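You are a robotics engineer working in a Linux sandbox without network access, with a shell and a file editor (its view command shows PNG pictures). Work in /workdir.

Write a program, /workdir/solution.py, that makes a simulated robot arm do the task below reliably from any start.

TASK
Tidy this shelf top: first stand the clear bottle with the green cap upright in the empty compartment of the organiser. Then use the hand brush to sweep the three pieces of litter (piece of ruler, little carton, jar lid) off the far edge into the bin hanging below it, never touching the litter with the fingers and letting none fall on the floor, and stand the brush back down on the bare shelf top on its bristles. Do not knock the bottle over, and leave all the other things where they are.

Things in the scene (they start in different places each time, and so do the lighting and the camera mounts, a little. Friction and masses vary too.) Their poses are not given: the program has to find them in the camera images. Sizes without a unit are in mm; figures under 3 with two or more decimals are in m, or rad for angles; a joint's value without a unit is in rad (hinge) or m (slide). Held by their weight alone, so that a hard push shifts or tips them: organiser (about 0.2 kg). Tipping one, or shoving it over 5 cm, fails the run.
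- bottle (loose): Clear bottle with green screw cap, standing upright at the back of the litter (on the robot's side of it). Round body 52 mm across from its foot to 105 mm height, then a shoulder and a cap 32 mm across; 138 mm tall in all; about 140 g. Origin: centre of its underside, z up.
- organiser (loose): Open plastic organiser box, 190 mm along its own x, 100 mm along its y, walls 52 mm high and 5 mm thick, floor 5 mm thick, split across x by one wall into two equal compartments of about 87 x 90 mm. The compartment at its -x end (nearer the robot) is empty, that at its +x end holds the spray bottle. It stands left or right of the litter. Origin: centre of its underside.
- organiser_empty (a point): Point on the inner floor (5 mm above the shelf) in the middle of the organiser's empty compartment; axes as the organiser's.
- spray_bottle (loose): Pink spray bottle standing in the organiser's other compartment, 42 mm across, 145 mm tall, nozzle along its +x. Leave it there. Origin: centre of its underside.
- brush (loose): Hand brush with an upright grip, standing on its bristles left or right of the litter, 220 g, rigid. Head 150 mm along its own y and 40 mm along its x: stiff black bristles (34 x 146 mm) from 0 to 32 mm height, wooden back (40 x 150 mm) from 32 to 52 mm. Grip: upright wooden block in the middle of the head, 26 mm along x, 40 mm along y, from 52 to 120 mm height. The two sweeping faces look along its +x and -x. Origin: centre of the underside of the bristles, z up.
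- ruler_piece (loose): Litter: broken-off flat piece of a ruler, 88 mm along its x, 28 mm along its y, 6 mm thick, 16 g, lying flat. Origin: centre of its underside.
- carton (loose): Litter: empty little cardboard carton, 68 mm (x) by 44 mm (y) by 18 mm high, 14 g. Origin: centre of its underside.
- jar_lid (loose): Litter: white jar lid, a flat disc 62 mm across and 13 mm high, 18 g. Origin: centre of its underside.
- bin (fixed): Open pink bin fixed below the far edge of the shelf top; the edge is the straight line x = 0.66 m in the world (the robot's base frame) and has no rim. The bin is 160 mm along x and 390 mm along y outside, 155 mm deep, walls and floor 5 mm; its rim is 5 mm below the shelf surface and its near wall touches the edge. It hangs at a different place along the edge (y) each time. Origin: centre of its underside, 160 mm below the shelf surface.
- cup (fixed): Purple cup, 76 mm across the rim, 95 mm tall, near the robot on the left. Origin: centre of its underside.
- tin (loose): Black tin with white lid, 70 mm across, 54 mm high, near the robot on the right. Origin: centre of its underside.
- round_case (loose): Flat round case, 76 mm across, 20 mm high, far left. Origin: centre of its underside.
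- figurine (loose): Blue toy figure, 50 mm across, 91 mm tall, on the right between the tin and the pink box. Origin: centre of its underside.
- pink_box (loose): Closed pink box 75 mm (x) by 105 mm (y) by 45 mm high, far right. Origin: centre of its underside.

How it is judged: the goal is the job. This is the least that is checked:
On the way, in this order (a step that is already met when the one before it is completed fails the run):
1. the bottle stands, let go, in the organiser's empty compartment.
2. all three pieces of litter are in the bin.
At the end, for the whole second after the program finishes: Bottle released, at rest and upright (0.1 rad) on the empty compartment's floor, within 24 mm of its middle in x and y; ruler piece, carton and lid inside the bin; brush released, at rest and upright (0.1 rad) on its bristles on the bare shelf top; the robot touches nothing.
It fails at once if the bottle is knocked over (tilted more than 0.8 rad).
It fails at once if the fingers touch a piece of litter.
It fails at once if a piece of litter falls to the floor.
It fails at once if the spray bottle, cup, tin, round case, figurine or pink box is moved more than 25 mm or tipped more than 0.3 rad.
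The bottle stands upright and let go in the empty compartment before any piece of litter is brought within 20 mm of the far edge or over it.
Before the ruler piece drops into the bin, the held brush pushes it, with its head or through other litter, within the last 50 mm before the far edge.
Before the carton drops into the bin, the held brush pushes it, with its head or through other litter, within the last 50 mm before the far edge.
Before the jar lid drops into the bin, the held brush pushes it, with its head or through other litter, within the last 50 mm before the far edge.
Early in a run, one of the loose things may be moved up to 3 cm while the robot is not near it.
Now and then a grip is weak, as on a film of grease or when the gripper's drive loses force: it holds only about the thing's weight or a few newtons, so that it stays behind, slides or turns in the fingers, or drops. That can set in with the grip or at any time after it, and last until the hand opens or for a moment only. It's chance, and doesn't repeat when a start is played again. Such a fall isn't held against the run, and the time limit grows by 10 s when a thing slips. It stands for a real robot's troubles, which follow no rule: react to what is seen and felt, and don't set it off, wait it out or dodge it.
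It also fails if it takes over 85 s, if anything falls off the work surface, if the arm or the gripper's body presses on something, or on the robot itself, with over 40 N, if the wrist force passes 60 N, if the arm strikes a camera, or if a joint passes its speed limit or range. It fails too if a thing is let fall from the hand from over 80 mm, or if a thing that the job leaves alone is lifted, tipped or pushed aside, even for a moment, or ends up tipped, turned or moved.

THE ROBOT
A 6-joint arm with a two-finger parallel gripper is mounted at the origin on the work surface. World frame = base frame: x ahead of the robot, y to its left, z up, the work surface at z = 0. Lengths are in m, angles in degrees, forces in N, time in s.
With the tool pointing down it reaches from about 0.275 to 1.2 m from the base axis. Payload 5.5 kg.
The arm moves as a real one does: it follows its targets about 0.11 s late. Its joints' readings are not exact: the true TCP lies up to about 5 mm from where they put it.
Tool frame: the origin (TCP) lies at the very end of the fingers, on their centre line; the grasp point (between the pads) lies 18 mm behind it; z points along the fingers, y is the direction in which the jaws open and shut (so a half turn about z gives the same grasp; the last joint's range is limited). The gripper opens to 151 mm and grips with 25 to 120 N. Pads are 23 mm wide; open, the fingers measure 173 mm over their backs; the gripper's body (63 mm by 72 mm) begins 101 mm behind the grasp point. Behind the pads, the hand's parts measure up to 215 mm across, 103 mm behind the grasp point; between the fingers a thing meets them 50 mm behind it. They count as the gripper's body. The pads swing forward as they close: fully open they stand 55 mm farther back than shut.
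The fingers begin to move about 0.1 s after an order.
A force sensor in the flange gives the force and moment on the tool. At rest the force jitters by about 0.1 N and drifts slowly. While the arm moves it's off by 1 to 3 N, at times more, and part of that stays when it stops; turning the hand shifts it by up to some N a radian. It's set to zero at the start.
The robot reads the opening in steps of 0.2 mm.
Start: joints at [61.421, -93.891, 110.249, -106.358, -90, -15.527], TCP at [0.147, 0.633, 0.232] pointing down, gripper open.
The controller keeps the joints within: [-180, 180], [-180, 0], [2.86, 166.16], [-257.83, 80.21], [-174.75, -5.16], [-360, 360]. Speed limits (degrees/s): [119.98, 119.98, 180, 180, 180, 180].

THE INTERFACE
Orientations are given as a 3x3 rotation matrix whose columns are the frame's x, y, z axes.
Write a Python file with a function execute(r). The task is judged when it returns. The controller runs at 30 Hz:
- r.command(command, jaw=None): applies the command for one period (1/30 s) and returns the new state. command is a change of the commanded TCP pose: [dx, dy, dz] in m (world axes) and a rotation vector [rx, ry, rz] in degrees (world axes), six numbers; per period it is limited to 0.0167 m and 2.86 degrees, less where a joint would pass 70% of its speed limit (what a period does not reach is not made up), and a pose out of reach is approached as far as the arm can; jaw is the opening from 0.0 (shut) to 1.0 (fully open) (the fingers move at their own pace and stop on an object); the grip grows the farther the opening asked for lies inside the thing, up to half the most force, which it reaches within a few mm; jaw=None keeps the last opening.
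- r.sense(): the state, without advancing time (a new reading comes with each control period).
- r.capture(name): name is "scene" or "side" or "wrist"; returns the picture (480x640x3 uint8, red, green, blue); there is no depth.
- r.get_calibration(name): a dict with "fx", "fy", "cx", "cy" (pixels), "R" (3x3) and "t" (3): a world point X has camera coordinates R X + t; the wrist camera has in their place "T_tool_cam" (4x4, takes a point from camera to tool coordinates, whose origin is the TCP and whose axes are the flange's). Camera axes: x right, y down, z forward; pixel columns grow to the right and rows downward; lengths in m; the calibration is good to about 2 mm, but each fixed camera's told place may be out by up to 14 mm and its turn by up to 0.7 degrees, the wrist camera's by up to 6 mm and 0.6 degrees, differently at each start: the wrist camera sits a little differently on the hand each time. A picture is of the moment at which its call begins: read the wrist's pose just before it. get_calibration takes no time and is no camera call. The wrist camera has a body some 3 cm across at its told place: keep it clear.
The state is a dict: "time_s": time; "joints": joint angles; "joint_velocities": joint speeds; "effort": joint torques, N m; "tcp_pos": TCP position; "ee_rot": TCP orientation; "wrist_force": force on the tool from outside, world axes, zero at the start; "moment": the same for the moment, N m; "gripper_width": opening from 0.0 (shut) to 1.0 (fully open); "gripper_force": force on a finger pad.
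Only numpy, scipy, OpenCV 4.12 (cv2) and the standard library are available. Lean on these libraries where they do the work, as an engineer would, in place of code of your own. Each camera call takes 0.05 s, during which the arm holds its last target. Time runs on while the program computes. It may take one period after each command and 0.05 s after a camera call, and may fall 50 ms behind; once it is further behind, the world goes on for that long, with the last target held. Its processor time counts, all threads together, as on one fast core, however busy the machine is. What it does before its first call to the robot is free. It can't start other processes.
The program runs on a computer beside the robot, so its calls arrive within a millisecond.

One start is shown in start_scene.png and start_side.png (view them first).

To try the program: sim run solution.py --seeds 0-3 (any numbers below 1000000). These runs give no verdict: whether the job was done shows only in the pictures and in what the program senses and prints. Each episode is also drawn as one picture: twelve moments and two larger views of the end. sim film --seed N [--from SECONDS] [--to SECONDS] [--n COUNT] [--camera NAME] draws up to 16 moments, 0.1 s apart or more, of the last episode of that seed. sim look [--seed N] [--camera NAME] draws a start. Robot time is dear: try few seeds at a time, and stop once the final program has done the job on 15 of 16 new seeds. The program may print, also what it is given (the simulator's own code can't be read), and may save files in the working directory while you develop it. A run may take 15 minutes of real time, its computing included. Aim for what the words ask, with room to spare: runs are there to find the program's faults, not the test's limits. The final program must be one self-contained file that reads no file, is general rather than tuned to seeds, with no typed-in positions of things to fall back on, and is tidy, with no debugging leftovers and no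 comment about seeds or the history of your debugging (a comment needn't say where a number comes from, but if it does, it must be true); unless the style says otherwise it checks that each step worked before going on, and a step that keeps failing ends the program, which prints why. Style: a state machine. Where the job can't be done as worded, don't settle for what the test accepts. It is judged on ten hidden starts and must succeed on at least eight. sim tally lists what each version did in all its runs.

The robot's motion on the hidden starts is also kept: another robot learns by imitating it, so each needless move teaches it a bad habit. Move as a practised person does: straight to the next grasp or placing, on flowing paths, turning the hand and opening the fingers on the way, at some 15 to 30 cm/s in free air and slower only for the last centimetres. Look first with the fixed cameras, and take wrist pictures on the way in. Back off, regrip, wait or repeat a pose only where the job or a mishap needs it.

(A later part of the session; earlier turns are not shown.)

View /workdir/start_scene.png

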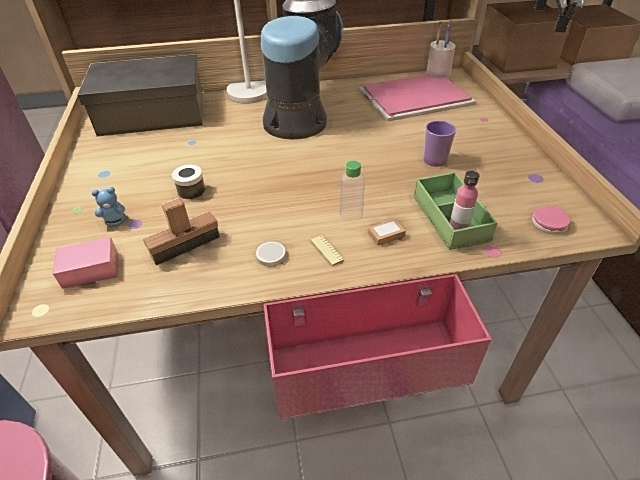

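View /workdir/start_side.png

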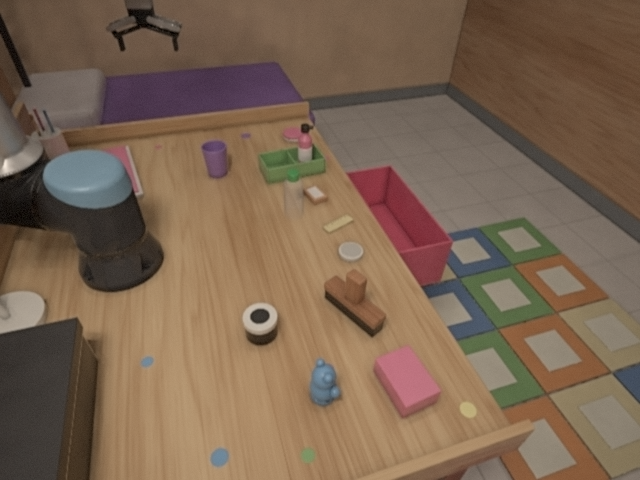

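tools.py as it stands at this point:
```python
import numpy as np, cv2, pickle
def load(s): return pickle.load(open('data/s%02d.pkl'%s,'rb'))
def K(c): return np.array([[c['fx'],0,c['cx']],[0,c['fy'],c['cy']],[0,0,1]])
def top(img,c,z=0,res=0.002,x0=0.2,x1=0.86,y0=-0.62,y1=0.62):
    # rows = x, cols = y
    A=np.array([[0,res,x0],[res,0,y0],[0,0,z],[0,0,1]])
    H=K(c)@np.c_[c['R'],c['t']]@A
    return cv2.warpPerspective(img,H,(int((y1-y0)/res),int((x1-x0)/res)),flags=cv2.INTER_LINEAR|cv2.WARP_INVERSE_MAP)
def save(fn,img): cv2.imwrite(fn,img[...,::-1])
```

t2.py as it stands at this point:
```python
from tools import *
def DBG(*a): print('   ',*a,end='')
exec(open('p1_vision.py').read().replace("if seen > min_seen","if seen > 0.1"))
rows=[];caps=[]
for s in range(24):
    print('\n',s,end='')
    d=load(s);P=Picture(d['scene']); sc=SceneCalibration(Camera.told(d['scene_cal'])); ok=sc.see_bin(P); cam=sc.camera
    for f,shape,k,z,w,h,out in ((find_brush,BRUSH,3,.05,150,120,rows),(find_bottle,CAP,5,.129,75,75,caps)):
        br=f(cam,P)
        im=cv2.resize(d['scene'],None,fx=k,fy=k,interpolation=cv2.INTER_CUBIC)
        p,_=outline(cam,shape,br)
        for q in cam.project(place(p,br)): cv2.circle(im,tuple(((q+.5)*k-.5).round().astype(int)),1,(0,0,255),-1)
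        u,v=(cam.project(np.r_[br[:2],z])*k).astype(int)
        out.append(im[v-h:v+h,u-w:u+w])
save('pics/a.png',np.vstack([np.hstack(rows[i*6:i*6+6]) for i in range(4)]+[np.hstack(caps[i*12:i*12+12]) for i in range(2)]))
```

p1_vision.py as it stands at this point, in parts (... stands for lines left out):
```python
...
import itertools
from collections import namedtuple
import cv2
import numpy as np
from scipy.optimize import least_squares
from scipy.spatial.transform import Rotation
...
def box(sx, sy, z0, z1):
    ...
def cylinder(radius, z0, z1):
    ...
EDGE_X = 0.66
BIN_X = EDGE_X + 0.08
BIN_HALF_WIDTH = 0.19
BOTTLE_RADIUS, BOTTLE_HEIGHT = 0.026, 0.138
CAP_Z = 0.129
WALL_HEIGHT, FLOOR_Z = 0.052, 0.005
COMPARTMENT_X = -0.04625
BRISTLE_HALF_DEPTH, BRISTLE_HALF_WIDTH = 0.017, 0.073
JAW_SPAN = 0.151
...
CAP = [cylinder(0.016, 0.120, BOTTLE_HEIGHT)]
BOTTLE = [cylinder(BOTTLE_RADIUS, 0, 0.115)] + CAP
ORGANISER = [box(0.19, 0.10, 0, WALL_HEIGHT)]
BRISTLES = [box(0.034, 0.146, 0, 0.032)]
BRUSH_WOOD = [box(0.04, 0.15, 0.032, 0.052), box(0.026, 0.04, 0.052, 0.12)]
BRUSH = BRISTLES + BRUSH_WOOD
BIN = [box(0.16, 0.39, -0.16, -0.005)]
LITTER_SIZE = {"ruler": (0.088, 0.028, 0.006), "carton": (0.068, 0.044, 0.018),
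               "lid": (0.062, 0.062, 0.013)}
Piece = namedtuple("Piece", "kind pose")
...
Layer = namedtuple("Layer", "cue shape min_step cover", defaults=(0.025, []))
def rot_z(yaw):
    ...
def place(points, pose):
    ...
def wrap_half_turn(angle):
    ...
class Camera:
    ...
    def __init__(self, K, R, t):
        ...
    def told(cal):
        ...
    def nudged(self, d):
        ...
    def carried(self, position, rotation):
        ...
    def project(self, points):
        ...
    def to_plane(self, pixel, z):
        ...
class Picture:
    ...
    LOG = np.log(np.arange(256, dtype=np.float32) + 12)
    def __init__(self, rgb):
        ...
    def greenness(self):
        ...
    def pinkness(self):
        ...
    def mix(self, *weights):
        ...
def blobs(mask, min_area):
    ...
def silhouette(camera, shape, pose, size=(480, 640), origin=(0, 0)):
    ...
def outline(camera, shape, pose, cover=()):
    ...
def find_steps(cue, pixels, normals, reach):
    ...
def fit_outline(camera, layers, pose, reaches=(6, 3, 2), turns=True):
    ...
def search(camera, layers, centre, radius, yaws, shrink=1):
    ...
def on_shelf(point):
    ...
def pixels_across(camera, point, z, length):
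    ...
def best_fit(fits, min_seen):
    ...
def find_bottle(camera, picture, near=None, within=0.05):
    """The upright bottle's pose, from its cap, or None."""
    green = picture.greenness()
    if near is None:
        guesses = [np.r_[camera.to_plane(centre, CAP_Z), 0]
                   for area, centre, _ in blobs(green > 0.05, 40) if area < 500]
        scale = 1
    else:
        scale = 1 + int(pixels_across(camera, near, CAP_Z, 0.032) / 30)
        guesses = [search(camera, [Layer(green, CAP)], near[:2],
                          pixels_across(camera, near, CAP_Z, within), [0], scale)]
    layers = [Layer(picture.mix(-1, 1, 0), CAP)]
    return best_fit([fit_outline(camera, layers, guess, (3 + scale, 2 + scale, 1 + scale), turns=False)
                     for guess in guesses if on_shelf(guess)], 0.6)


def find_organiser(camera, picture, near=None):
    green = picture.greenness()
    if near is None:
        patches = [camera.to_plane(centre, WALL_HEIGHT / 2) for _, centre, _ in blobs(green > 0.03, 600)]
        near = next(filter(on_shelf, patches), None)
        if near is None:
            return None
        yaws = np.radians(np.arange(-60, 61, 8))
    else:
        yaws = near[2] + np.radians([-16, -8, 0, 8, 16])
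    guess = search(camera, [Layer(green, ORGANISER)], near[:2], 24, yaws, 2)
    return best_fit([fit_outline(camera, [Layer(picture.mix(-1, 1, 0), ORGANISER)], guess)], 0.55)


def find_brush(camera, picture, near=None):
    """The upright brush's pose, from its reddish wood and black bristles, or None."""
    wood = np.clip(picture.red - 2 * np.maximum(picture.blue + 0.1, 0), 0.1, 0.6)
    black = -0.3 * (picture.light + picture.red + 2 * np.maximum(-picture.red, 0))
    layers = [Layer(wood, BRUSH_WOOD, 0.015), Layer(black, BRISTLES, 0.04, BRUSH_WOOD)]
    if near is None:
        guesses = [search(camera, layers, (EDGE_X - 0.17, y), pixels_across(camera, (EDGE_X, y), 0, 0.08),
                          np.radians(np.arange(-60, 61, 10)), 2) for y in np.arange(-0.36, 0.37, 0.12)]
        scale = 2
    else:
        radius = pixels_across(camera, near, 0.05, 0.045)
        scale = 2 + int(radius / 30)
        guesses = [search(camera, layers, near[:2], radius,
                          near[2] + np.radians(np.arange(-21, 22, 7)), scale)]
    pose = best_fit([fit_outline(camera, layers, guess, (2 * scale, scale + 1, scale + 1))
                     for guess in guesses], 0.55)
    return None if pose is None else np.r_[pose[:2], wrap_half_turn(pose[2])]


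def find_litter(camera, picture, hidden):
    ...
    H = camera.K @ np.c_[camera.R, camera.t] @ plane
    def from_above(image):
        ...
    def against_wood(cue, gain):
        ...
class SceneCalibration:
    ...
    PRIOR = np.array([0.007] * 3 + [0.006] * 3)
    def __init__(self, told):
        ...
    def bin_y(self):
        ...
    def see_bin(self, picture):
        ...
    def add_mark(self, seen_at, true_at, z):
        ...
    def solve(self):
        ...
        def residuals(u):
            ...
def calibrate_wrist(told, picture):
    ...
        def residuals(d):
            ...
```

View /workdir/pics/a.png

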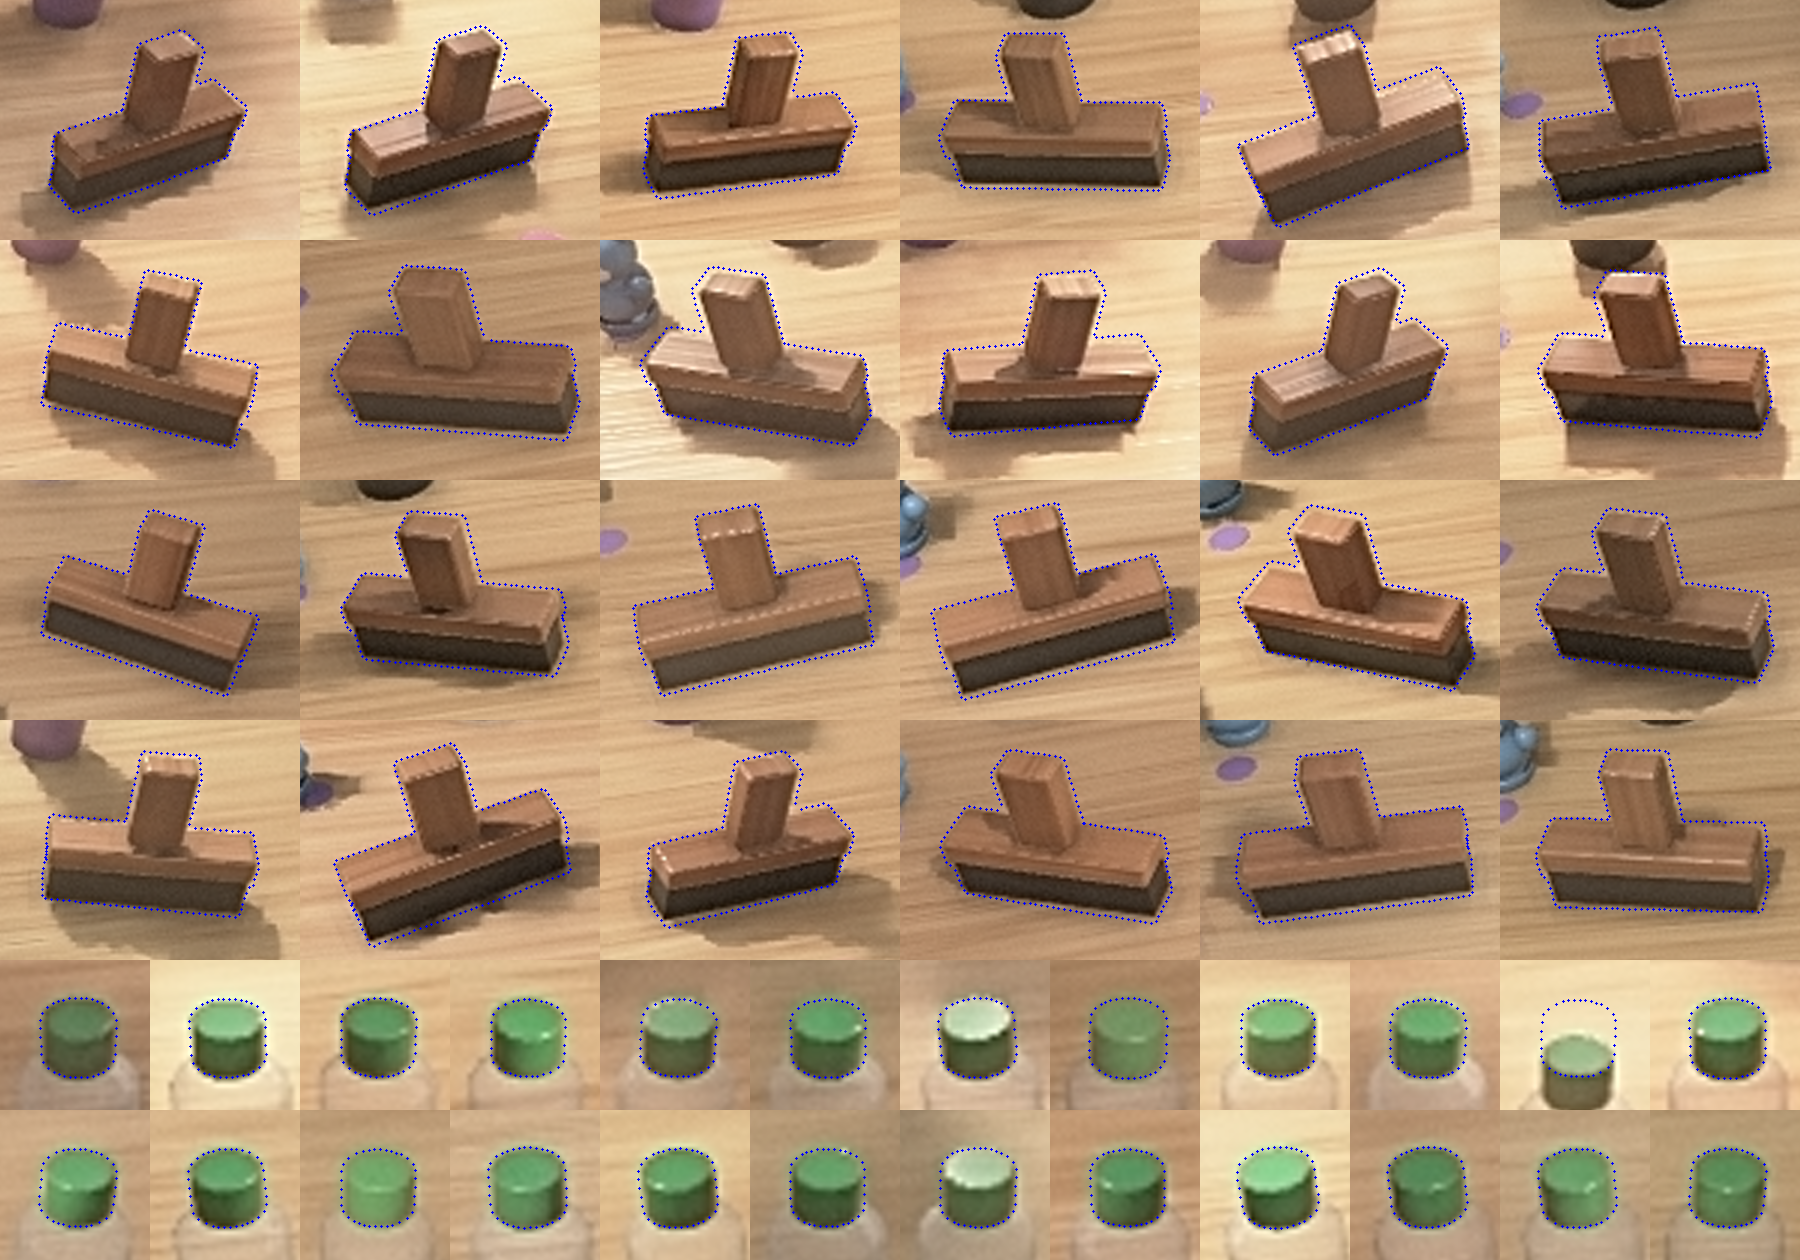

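```bash
cd /workdir; python3 - <<'E'
s=open('p1_vision.py').read()
a=s.index("    if near is None:\n        guesses = [np.r_[camera.to_plane(centre, CAP_Z)"); b=s.index("    layers = [Layer(picture.mix(-1, 1, 0), CAP)]")
s=s[:a]+'''    centres = [near[:2]] if near is not None else [
        camera.to_plane(centre, CAP_Z) for area, centre, _ in blobs(green > 0, 40) if area < 500]
    centres = list(filter(on_shelf, centres))
    if not centres:
        return None
    scale = 1 + int(pixels_across(camera, centres[0], CAP_Z, 0.032) / 30)
    guesses = [search(camera, [Layer(green, CAP)], centre, pixels_across(camera, centre, CAP_Z, within),
                      [0], scale) for centre in centres]
'''+s[b:]
s=s.replace("for guess in guesses if on_shelf(guess)], 0.6)","for guess in guesses], 0.65)").replace("for guess in guesses], 0.55)","for guess in guesses], 0.48)")
open('p1_vision.py','w').write(s)
E
cat > p2_plan.py <<'E'


# ---------------------------------------------------------------- planning the strokes

# A straight push: the brush's pose at its start and end, and how many pieces it takes.
Stroke = namedtuple("Stroke", "start end pieces")


def footprint(piece):
    length, width, _ = LITTER_SIZE[piece.kind]
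    shape = cylinder(length / 2, 0, 0) if piece.kind == "lid" else box(length, width, 0, 0)
    return place(shape, piece.pose)[:, :2]


def best_stroke(taken, spared, bin_y, organiser):
    """(cost, stroke) for pushing `taken` into the bin without touching `spared`.

    Headings run down the rows and lanes (the brush's place across its heading) along the
    columns.  Every clearance that falls short of what is wanted adds to the cost.
    """
    heading = np.radians(np.arange(-50, 51, 2.5))[:, None]
    ahead = np.hstack([np.cos(heading), np.sin(heading)])
    across = np.hstack([-np.sin(heading), np.cos(heading)])
    lane = across @ np.mean([piece.pose[:2] for piece in taken], 0)[:, None] + np.linspace(-0.06, 0.06, 41)

    def span(axis, corners):
        along = axis @ corners.T
        return along.min(1, keepdims=True), along.max(1, keepdims=True)

    def gap(a, b):
        return np.maximum(a[0] - b[1], b[0] - a[1])

    def shortfall(clearance, wanted):
        return (np.maximum(wanted - clearance, 0) / 0.012) ** 2

    cost = 1 + 0.6 * heading ** 2
    first, last = np.inf, -np.inf
    for piece in taken:
        length, width, _ = LITTER_SIZE[piece.kind]
        drift = 0.005 + 0.3 * (length - width)          # a long piece swings aside as it turns
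        centre = across @ piece.pose[:2, None]
        off_centre = np.abs(centre - lane)
        landing = piece.pose[1] + (EDGE_X - piece.pose[0]) * np.tan(heading)
        cost = (cost + 60 * off_centre ** 2
                + shortfall(BRISTLE_HALF_WIDTH - off_centre - drift, 0.032)
                + shortfall(BIN_HALF_WIDTH - np.abs(landing - bin_y) - drift - length / 2, 0.03))
        first = np.minimum(first, span(ahead, footprint(piece))[0] - BRISTLE_HALF_DEPTH - 0.02)
        over_edge = (EDGE_X + 0.025 + centre * np.sin(heading) + drift * np.abs(np.sin(heading)))
        last = np.maximum(last, over_edge / np.cos(heading) - width / 2 - BRISTLE_HALF_DEPTH)
    for a, b in itertools.combinations(taken, 2):
        cost = cost + shortfall(gap(span(across, footprint(a)), span(across, footprint(b))), 0.005)

    swept_across = (lane - BRISTLE_HALF_WIDTH, lane + BRISTLE_HALF_WIDTH)
    swept_ahead = (first - BRISTLE_HALF_DEPTH, last + BRISTLE_HALF_DEPTH)

    def clearance(corners):
        return np.maximum(gap(span(across, corners), swept_across), gap(span(ahead, corners), swept_ahead))

    for piece in spared:
        cost = cost + shortfall(clearance(footprint(piece)), 0.016)
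    swept = np.stack([ahead[:, None] * a[..., None] + across[:, None] * b[..., None]
                      for a in swept_ahead for b in swept_across])
    in_box = np.moveaxis((swept - organiser[:2]) @ rot_z(organiser[2])[:2, :2], -1, 0)
    room = [gap((along.min(0), along.max(0)), (-half, half)) for along, half in zip(in_box, (0.095, 0.05))]
    room.append(clearance(place(ORGANISER[0], organiser)[:, :2]))
    cost = cost + 3 * shortfall(np.max(room, 0), 0.022)

    i, j = np.unravel_index(cost.argmin(), cost.shape)
    start, end = (np.r_[ahead[i] * along[i] + across[i] * lane[i, j], heading[i]] for along in (first, last))
    return cost[i, j], Stroke(start, end, len(taken))


def plan_strokes(pieces, bin_y, organiser, brush_at):
    """The cheapest sequence of strokes that clears all the pieces."""
    known = {}

    def cheapest(left, at):
        if not left:
            return 0.0, []
        options = []
        for taken in (group for n in (1, 2) for group in itertools.combinations(left, n)):
            spared = tuple(i for i in left if i not in taken)
            if (taken, spared) not in known:
                known[taken, spared] = best_stroke([pieces[i] for i in taken],
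                                                   [pieces[i] for i in spared], bin_y, organiser)
            cost, stroke = known[taken, spared]
            later_cost, later = cheapest(spared, stroke.end)
            travel = np.linalg.norm(stroke.start[:2] - at[:2])
            options.append((cost + 3 * travel + later_cost, [stroke] + later))
        return min(options, key=lambda option: option[0])

    DBG('plan cost', cheapest(tuple(range(len(pieces))), brush_at)[0])
    return cheapest(tuple(range(len(pieces))), brush_at)[1]
E
cat > t3.py <<'E'
from tools import *
import time
def DBG(*a):
    if a[0]=='plan cost': DBG.c=a[1]
exec(open('p1_vision.py').read()+open('p2_plan.py').read())
ims=[]
def px(p): return (np.c_[(p[:,1]+.42)/.002,(p[:,0]-.33)/.002]).round().astype(np.int32)
for s in range(24):
    d=load(s);P=Picture(d['scene']); sc=SceneCalibration(Camera.told(d['scene_cal'])); ok=sc.see_bin(P); cam=sc.camera
    b=find_bottle(cam,P); o=find_organiser(cam,P); br=find_brush(cam,P)
    L=find_litter(cam,P,[(BOTTLE,b),(ORGANISER,o),(BRUSH,br)])
    t=time.process_time(); S=plan_strokes(L,sc.bin_y,o,br); t=time.process_time()-t
    print(s,[p.kind for p in L],round(DBG.c,1),round(t,3),[(round(np.degrees(k.start[2])),round(k.end[0],3),k.pieces) for k in S])
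    im=top(d['scene'],dict(d['scene_cal'],R=cam.R,t=cam.t),0,.002,.33,.76,-.42,.42)
    for p in L: cv2.polylines(im,[cv2.convexHull(px(footprint(p)))],True,(0,0,0))
    cv2.polylines(im,[cv2.convexHull(px(place(ORGANISER[0],o)))],True,(0,0,0))
    for k,c in zip(S,((255,0,0),(0,120,0),(0,0,255))):
        cv2.polylines(im,[cv2.convexHull(px(np.vstack([place(BRISTLES[0],k.start),place(BRISTLES[0],k.end)])))],True,c)
    ims.append(im)
save('pics/a.png',np.vstack([np.hstack(ims[i*4:i*4+4]) for i in range(6)]))
E
rm pics/a.png; python3 t3.py
```

View /workdir/pics/a.png

```text
0 ['lid', 'ruler', 'carton'] 4.9 0.009 [(-20, np.float64(0.654), 1), (0, np.float64(0.654), 1), (0, np.float64(0.637), 1)]
1 ['lid', 'ruler', 'carton'] 5.0 0.009 [(0, np.float64(0.637), 1), (0, np.float64(0.654), 1), (32, np.float64(0.647), 1)]
2 ['lid', 'ruler', 'carton'] 5.0 0.01 [(-18, np.float64(0.669), 1), (0, np.float64(0.637), 1), (0, np.float64(0.646), 1)]
3 ['lid', 'ruler', 'carton'] 4.6 0.009 [(38, np.float64(0.681), 2), (-25, np.float64(0.655), 1)]
4 ['lid', 'ruler', 'carton'] 4.8 0.008 [(0, np.float64(0.637), 1), (0, np.float64(0.654), 1), (-2, np.float64(0.647), 1)]
5 ['lid', 'ruler', 'carton'] 4.8 0.009 [(32, np.float64(0.678), 1), (0, np.float64(0.646), 1), (0, np.float64(0.637), 1)]
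6 ['lid', 'ruler', 'carton'] 3.9 0.01 [(-42, np.float64(0.679), 2), (12, np.float64(0.658), 1)]
7 ['lid', 'ruler', 'carton'] 4.9 0.008 [(35, np.float64(0.681), 1), (0, np.float64(0.646), 1), (0, np.float64(0.637), 1)]
8 ['lid', 'ruler', 'carton'] 5.0 0.009 [(32, np.float64(0.652), 1), (0, np.float64(0.654), 1), (0, np.float64(0.646), 1)]
9 ['lid', 'ruler', 'carton'] 4.8 0.009 [(-7, np.float64(0.642), 1), (0, np.float64(0.654), 1), (0, np.float64(0.646), 1)]
Traceback (most recent call last):
  File "/workdir/t3.py", line 11, in <module>
    L=find_litter(cam,P,[(BOTTLE,b),(ORGANISER,o),(BRUSH,br)])
  File "<string>", line 322, in find_litter
  File "<string>", line 322, in <genexpr>
  File "<string>", line 143, in silhouette
  File "<string>", line 62, in place
TypeError: 'NoneType' object is not subscriptable
```

```text
The path /workdir/pics/a.png does not exist. Please provide a valid path.
```

```bash
cd /workdir; python3 - <<'E'
s=open('p1_vision.py').read()
s=s.replace("    layers = [Layer(picture.mix(-1, 1, 0), CAP)]\n","")
s=s.replace("    guesses = [search(camera, [Layer(green, CAP)], centre,","    layers = [Layer(picture.mix(-1.25, 1, 0), CAP)]\n    guesses = [search(camera, [Layer(green + layers[0].cue, CAP)], centre,")
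open('p1_vision.py','w').write(s)
s=open('p2_plan.py').read()
s=s.replace("0.6 * heading","1.5 * heading").replace("length / 2, 0.03)","length / 2, 0.022)").replace("EDGE_X + 0.025","EDGE_X + 0.022")
s=s.replace("    for a, b in itertools.combinations(taken","    cost = cost + shortfall(EDGE_X - last * np.cos(heading) + lane * np.sin(heading), 0) / 2\n    for a, b in itertools.combinations(taken")
open('p2_plan.py','w').write(s)
E
sed -i 's/round(k.end\[0\],3)/float(round(k.end[0],3))/' t3.py; python3 t3.py; python3 t2.py | sed 's/.*seen//' | tr '\n' ' '; python3 t3.py >/dev/null
```

View /workdir/pics/a.png

```text
0 ['lid', 'ruler', 'carton'] 4.9 0.01 [(-18, 0.648, 1), (0, 0.651, 1), (0, 0.634, 1)]
1 ['lid', 'ruler', 'carton'] 5.2 0.009 [(0, 0.634, 1), (0, 0.651, 1), (30, 0.644, 1)]
2 ['lid', 'ruler', 'carton'] 5.0 0.009 [(-15, 0.663, 1), (0, 0.634, 1), (0, 0.643, 1)]
3 ['lid', 'ruler', 'carton'] 5.5 0.009 [(-2, 0.634, 1), (0, 0.643, 1), (-22, 0.653, 1)]
4 ['lid', 'ruler', 'carton'] 4.8 0.01 [(0, 0.634, 1), (0, 0.651, 1), (0, 0.643, 1)]
5 ['lid', 'ruler', 'carton'] 5.3 0.01 [(28, 0.668, 1), (0, 0.643, 1), (0, 0.634, 1)]
6 ['lid', 'ruler', 'carton'] 4.8 0.009 [(-7, 0.646, 1), (0, 0.634, 1), (7, 0.654, 1)]
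7 ['lid', 'ruler', 'carton'] 5.5 0.01 [(30, 0.67, 1), (0, 0.643, 1), (0, 0.634, 1)]
8 ['lid', 'ruler', 'carton'] 5.2 0.01 [(30, 0.646, 1), (0, 0.651, 1), (0, 0.643, 1)]
9 ['lid', 'ruler', 'carton'] 4.8 0.01 [(-5, 0.637, 1), (0, 0.651, 1), (0, 0.643, 1)]
10 ['lid', 'ruler', 'carton'] 4.8 0.01 [(-15, 0.638, 1), (0, 0.643, 1), (0, 0.651, 1)]
11 ['lid', 'ruler', 'carton'] 4.7 0.01 [(5, 0.644, 1), (0, 0.634, 1), (-7, 0.654, 1)]
12 ['lid', 'ruler', 'carton'] 5.0 0.009 [(0, 0.643, 1), (0, 0.651, 1), (18, 0.638, 1)]
13 ['lid', 'ruler', 'carton'] 5.0 0.009 [(22, 0.666, 1), (2, 0.635, 1), (0, 0.643, 1)]
14 ['lid', 'ruler', 'carton'] 4.8 0.009 [(-2, 0.651, 1), (0, 0.634, 1), (-2, 0.644, 1)]
15 ['lid', 'ruler', 'carton'] 5.1 0.009 [(20, 0.665, 1), (0, 0.634, 1), (0, 0.643, 1)]
16 ['lid', 'ruler', 'carton'] 5.0 0.008 [(0, 0.634, 1), (0, 0.643, 1), (-18, 0.658, 1)]
17 ['lid', 'ruler', 'carton'] 6.4 0.01 [(0, 0.643, 1), (0, 0.634, 1), (-28, 0.653, 1)]
18 ['lid', 'ruler', 'carton'] 5.0 0.009 [(0, 0.643, 1), (-2, 0.635, 1), (18, 0.659, 1)]
19 ['lid', 'ruler', 'carton'] 5.9 0.01 [(0, 0.643, 1), (32, 0.66, 1), (0, 0.634, 1)]
20 ['lid', 'ruler', 'carton'] 4.8 0.008 [(-2, 0.644, 1), (0, 0.651, 1), (0, 0.634, 1)]
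21 ['lid', 'ruler', 'carton'] 4.8 0.008 [(5, 0.645, 1), (0, 0.651, 1), (0, 0.634, 1)]
22 ['lid', 'ruler', 'carton'] 5.0 0.01 [(0, 0.651, 1), (0, 0.643, 1), (-15, 0.636, 1)]
23 ['lid', 'ruler', 'carton'] 5.5 0.01 [(0, 0.643, 1), (15, 0.658, 1), (0, 0.634, 1)]
  [1.0]  [1.0]  [1.0]  [1.0]  [0.44, 1.0]  [1.0]  [0.89]  [1.0, 0.58]  [1.0]  [1.0]  [1.0]  [1.0]  [1.0]  [1.0]  [1.0]  [1.0]  [1.0]  [1.0]  [0.92]  [1.0]  [1.0, 0.65]  [1.0]  [1.0]  [1.0]
```

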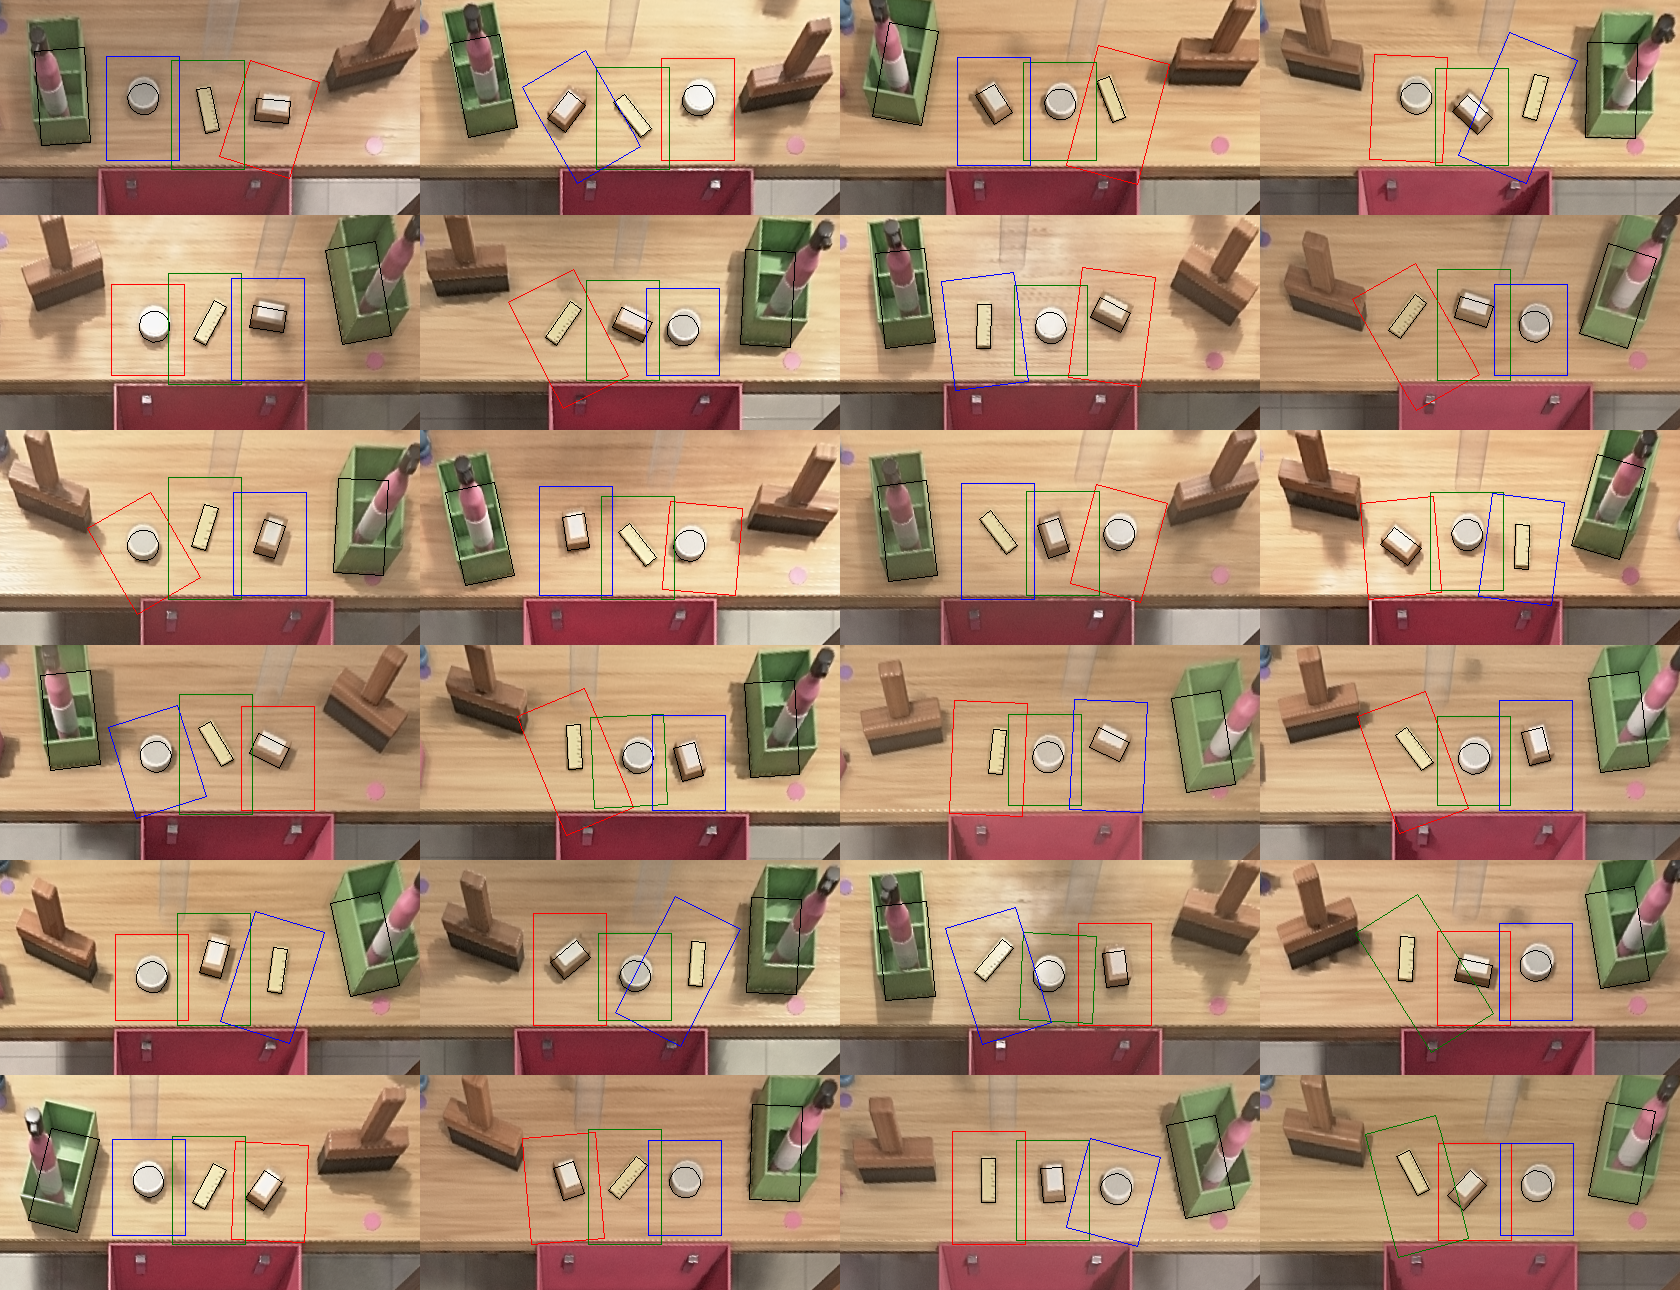

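```bash
cd /workdir; cat > p3_arm.py <<'E'


# ---------------------------------------------------------------- motion

PERIOD = 1 / 30
ARM_LAG = 0.11
TURN_RATE = np.radians(70)
FORCE_LIMIT = 25.0
POINTING_DOWN = np.diag([1.0, -1.0, -1.0])

Move = namedtuple("Move", "start cruise ramp delta")


class Mishap(Exception):
    """A step did not work; `retry` is the state to go on from."""

    def __init__(self, reason, retry=None):
        super().__init__(reason)
        self.retry = retry


def share_done(move, time):
    """Progress of a move whose speed rises and falls along half cosines."""
    def ramped(t):
        inside = min(max(t, 0), move.ramp)
        return (inside - np.sin(np.pi * inside / move.ramp) * move.ramp / np.pi) / 2 + max(t - move.ramp, 0)
    t = time - move.start
    return (ramped(t) - ramped(t - move.cruise)) / move.cruise


class Arm:
    """Drives the downward-pointing hand, whose pose is (x, y, z, yaw), by a sum of moves."""

    def __init__(self, robot):
        self.robot = robot
        self.state = robot.sense()
        rotation = self.state["ee_rot"]
        self.pose = np.r_[self.state["tcp_pos"], np.arctan2(rotation[1, 0], rotation[0, 0])]
        self.goal = self.pose.copy()
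        self.moves = []
        self.clock = self.ends_at = 0.0
        self.opening = JAW_SPAN
        self.watch = None

    @property
    def width(self):
        return self.state["gripper_width"] * JAW_SPAN

    @property
    def force(self):
        return np.asarray(self.state["wrist_force"])

    def move(self, speed, xy=None, z=None, yaw=None, overlap=0.0, ramp=0.3):
        """Queue a straight move that begins `overlap` seconds before the last one ends."""
        target = self.goal.copy()
        for index, value in ((slice(2), xy), (2, z), (3, yaw)):
            if value is not None:
                target[index] = value
        delta = target - self.goal
        cruise = max(np.linalg.norm(delta[:3]) / speed, abs(delta[3]) / TURN_RATE, ramp)
        move = Move(max(self.clock, self.ends_at - overlap), cruise, ramp, delta)
        self.moves.append(move)
        self.goal = target
        self.ends_at = max(self.ends_at, move.start + cruise + ramp)

    def correct(self, xy, yaw=None):
        """Bend the moves under way towards a better goal, starting now."""
        self.move(0.1, xy=xy, yaw=yaw, overlap=np.inf, ramp=0.17)

    def stop(self):
        self.moves, self.goal, self.ends_at = [], self.pose.copy(), self.clock

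    def tick(self):
        self.clock += PERIOD
        self.moves = [m for m in self.moves if m.start + m.cruise + m.ramp > self.clock]
        wanted = self.goal - sum((m.delta * (1 - share_done(m, self.clock)) for m in self.moves), np.zeros(4))
        step = wanted - self.pose
        self.state = self.robot.command([*step[:3], 0, 0, np.degrees(step[3])], self.opening / JAW_SPAN)
        self.pose = wanted
        if self.watch:
            self.watch()

    def run(self, leave=0.0):
        """Follow the queued moves until `leave` seconds of them remain."""
        while self.clock < self.ends_at - leave:
            self.tick()

    def wait(self, seconds):
        for _ in range(round(seconds / PERIOD)):
            self.tick()

    def close_on(self, size):
        """Close the fingers; True if they stop, pressing, on something of this size."""
        self.opening = max(size - 0.02, 0)
        widths = []
        for _ in range(60):
            self.tick()
            widths.append(self.width)
            if len(widths) > 6 and np.ptp(widths[-3:]) < 0.0005:
                break
        return abs(self.width - size) < 0.006

    def open_to(self, opening, clear):
        """Open the fingers, and return as soon as they are `clear` wide."""
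        self.watch = None
        self.opening = opening
        for _ in range(45):
            if self.width >= clear:
                return
            self.tick()
        raise Mishap("the fingers do not open")

    def touch_down(self, z, overlap=0.0, speed=0.15):
        """Lower the held thing, expected to land at hand height z: the height where it did."""
        self.move(speed, z=z + 0.004, overlap=overlap, ramp=0.22)
        start = self.moves[-1].start
        self.move(0.015, z=z - 0.008, overlap=0.15, ramp=0.1)
        while self.clock < start:
            self.tick()
        free = self.force[2]
        while self.clock < self.ends_at + ARM_LAG:
            self.tick()
            if self.force[2] - free > 5:
                DBG('touch', self.state['tcp_pos'][2]-z, self.pose[2]-z, self.force[2]-free)
                self.stop()
                return self.state["tcp_pos"][2]
        return None
E
cat > p4_job.py <<'E'


# ---------------------------------------------------------------- the job

FREE_SPEED, CARRY_SPEED, SWEEP_SPEED = 0.29, 0.22, 0.15
TRAVEL_Z = 0.18
BOTTLE_GRASP_Z, BRUSH_GRASP_Z = 0.078, 0.068
BOTTLE_OPENING, BRUSH_OPENING = 0.085, 0.06


class Job:
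    def __init__(self, robot):
        self.robot = robot
        self.arm = Arm(robot)

    def run(self):
        state = self.survey
        while state:
            DBG('STATE', state.__name__)
            state = state()

    def scene_view(self):
        return self.calibration.camera, Picture(self.robot.capture("scene"))

    def wrist_view(self):
        state = self.robot.sense()
        return (self.wrist.carried(state["tcp_pos"], state["ee_rot"]),
                Picture(self.robot.capture("wrist")))

    def survey(self):
        self.wrist = calibrate_wrist(Camera.told(self.robot.get_calibration("wrist")), Picture(self.robot.capture("wrist")))
        self.calibration = SceneCalibration(Camera.told(self.robot.get_calibration("scene")))
        _, picture = self.scene_view()
        self.calibration.see_bin(picture)
        camera = self.calibration.camera
        self.bottle = find_bottle(camera, picture)
        self.organiser = find_organiser(camera, picture)
        self.brush = find_brush(camera, picture)
        DBG(self.bottle, self.organiser, self.brush)
        return self.grasp_bottle

    def grasp_bottle(self):
        arm = self.arm
        arm.opening = BOTTLE_OPENING
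        arm.move(FREE_SPEED, self.bottle[:2], TRAVEL_Z, self.organiser[2], ramp=0.5)
        arm.run(leave=0.9)
        in_scene = find_bottle(*self.scene_view(), self.bottle)
        arm.run(leave=0.5)
        b = find_bottle(*self.wrist_view(), in_scene)
        DBG('bottle', in_scene, b)
        arm.correct(b[:2])
        arm.move(0.15, z=BOTTLE_GRASP_Z, overlap=0.3)
        arm.run(leave=0.7)
        DBG('bottle', find_bottle(*self.wrist_view(), b))
        self.calibration.add_mark(in_scene, b, CAP_Z)
        arm.run(leave=0.1)
        DBG('closed', arm.close_on(0.052), arm.width)
        DBG('bottle', find_bottle(*self.wrist_view(), b))
        self.bottle = b
        return self.place_bottle

    def place_bottle(self):
        arm = self.arm
        self.organiser = find_organiser(*self.scene_view(), self.organiser)
        spot = place(np.array([COMPARTMENT_X, 0, 0]), self.organiser)
        DBG('org', self.organiser, spot)
        arm.move(0.2, z=BOTTLE_GRASP_Z + WALL_HEIGHT + 0.016)
        arm.move(CARRY_SPEED, spot[:2], overlap=0.35, ramp=0.4)
        arm.run(leave=0.8)
        self.wrist_view()
        z = arm.touch_down(BOTTLE_GRASP_Z + FLOOR_Z, overlap=0.2)
        arm.move(0.05, z=z, ramp=0.03)
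        arm.open_to(0.075, 0.06)
        arm.move(0.25, z=TRAVEL_Z)
        return self.grasp_brush

    def grasp_brush(self):
        arm = self.arm
        self.grip_turn = np.copysign(np.pi / 2, self.brush[1] - arm.goal[1])
        arm.move(FREE_SPEED, self.brush[:2], yaw=self.brush[2] + self.grip_turn, overlap=0.2, ramp=0.45)
        arm.run(leave=1.3)
        arm.opening = BRUSH_OPENING
        camera, picture = self.scene_view()
        DBG('placed', find_bottle(camera, picture, place(np.array([COMPARTMENT_X, 0, 0]), self.organiser), 0.03))
        in_scene = find_brush(camera, picture, self.brush)
        arm.run(leave=0.5)
        b = find_brush(*self.wrist_view(), in_scene)
        DBG('brush', in_scene, b)
        arm.correct(b[:2], b[2] + self.grip_turn)
        arm.move(0.17, z=BRUSH_GRASP_Z, overlap=0.35)
        arm.run(leave=0.7)
        DBG('brush', find_brush(*self.wrist_view(), b))
        self.calibration.add_mark(in_scene, b, 0.04)
        arm.run(leave=0.1)
        DBG('closed', arm.close_on(0.026), arm.width)
        self.wrist_view()
        self.brush = b
        self.litter = find_litter(*self.scene_view(), [(ORGANISER, self.organiser), (BRUSH, b)])
        self.strokes = plan_strokes(self.litter, self.calibration.bin_y, self.organiser, b)
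        return self.sweep

    def sweep(self):
        arm = self.arm
        stroke = self.strokes.pop(0)
        arm.move(0.15, z=BRUSH_GRASP_Z + 0.03, overlap=0.1, ramp=0.2)
        arm.move(CARRY_SPEED, stroke.start[:2], yaw=stroke.start[2] + self.grip_turn, overlap=0.25)
        arm.run(leave=0.6)
        self.wrist_view()
        arm.run(leave=0.3)
        self.scene_view()
        z = arm.touch_down(BRUSH_GRASP_Z, overlap=0.2)
        arm.move(0.05, z=z + 0.0015, ramp=0.05)
        arm.move(SWEEP_SPEED, stroke.end[:2], overlap=0.1, ramp=0.25)
        arm.run(leave=0.1)
        self.wrist_view()
        return self.sweep if self.strokes else self.park_brush

    def park_brush(self):
        arm = self.arm
        arm.move(0.15, z=BRUSH_GRASP_Z + 0.015, overlap=0.1, ramp=0.2)
        arm.move(CARRY_SPEED, (0.52, arm.goal[1]), overlap=0.3)
        z = arm.touch_down(BRUSH_GRASP_Z, overlap=0.2)
        arm.move(0.05, z=z, ramp=0.03)
        arm.open_to(BRUSH_OPENING, 0.04)
        arm.move(0.25, z=TRAVEL_Z)
        arm.run()
        self.scene_view()
        self.wrist_view()


def execute(r):
    Job(r).run()
E
cat > dev_tail.py <<'E'

import pickle, traceback, time as _time
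np.set_printoptions(precision=4, suppress=True, linewidth=160)
class Rec:
    def __init__(s, r): s.r=r; s.log=[]; s.pics=[]; s.t=0; s.cal={n:r.get_calibration(n) for n in ('scene','side','wrist')}
    def sense(s): return s.r.sense()
    def get_calibration(s,n): return s.r.get_calibration(n)
    def command(s,c,jaw=None):
        st=s.r.command(c,jaw); s.log.append((list(c),jaw,st)); s.t=st['time_s']; return st
    def capture(s,n):
        st=s.r.sense(); im=s.r.capture(n); s.pics.append((n,st,im)); return im
_L=[]; _R=[None]
def DBG(*a): _L.append((_R[0].t,a))
_ex=execute
def execute(r):
    R=_R[0]=Rec(r)
    try: _ex(R)
    except Exception: print(traceback.format_exc())
    for t,a in _L: print('%5.2f'%t,*a)
    fn='data/run_%d.pkl'%int(R.pics[0][2].sum())
    pickle.dump((R.log,R.pics,R.cal),open(fn,'wb')); print(fn)
E
cat > go.sh <<'E'
#!/bin/bash
cd /workdir
cat p1_vision.py p2_plan.py p3_arm.py p4_job.py dev_tail.py > dev.py
sim run dev.py --seeds $1 > last.log
python3 - <<'P'
import re,os
t=open('last.log').read()
for blk in re.split(r'(?m)^(?=seed \d+:)',t)[1:]:
    s=int(re.match(r'seed (\d+)',blk)[1]); m=re.search(r'data/run_\d+.pkl',blk)
    if m and os.path.exists(m[0]): os.rename(m[0],'data/r%d.pkl'%s)
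    open('data/r%d.log'%s,'w').write(blk)
P
cat last.log
E
chmod +x go.sh; ./go.sh 0
```

```text
seed 0: ran (26.5 s, 0.2 s of it while the program computed)
  peaks (forces smoothed over 0.04 s; joint_speed as a share of its limit): {'wrist_N': 13.66, 'joint_speed': 0.36}
  printed:
     0.00 STATE survey
     0.00 wrist 0.93 [-2.1 -2.4 -1.4  0.5 -0.3 -4.8]
     0.00 seen [1.0]
     0.00 seen [0.98]
     0.00 seen [0.32, 0.35, 0.17, 0.17, 0.18, 0.8, 0.8]
     0.00 [0.4495 0.0073 0.    ] [ 0.5224 -0.296   0.0732] [0.4821 0.3027 0.2936]
     0.00 STATE grasp_bottle
     2.24 seen [1.0]
     2.69 seen [0.99]
     2.69 bottle [0.4495 0.0072 0.    ] [0.4462 0.0065 0.    ]
     3.21 seen [0.9]
     3.21 bottle [0.4458 0.0071 0.    ]
     4.29 closed True 0.049127068965517245
     4.29 seen [1.0]
     4.29 bottle [0.4462 0.0061 0.    ]
     4.29 STATE place_bottle
     4.29 seen [0.95]
     4.29 org [ 0.5222 -0.2973  0.0696] [ 0.476  -0.3005  0.    ]
     8.11 STATE grasp_brush
     9.88 seen [0.55]
     9.88 placed None
     9.88 seen [0.84]
    10.72 seen [0.7]
    10.72 brush [0.4819 0.3015 0.2964] [0.4846 0.3004 0.2311]
    11.18 seen [0.99]
    11.18 brush [0.4846 0.2993 0.2483]
    12.26 closed True 0.024342241379310348
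    12.26 lid [ 0.526 -0.136] contrast 0.15 blue 0.14 light 0.08 w 0.052 l 0.055
    12.26 ruler [0.564 0.005] contrast 0.13 blue -0.02 light 0.19 w 0.026 l 0.084
    12.26 carton [0.545 0.125] contrast 0.15 blue 0.14 light 0.24 w 0.028 l 0.048
    12.26 plan cost 4.912144529968591
    12.26 STATE sweep
    14.06 touch 0.0001556897761961079 -0.0013324443531357588 8.906773370838252
    15.36 STATE sweep
    17.44 touch -0.000766273706485715 -0.002287829779276551 8.795204249545282
    18.77 STATE sweep
    21.06 touch -0.001486781125312725 -0.0028590235322696195 7.363002392176655
    22.39 STATE park_brush
    24.01 touch -0.0022110898242577864 -0.0036272727272738947 9.121755040150646
    data/run_98480046.pkl
seed 0 drawn, picture: /workdir/pics/film_27_0.png
1 run
```

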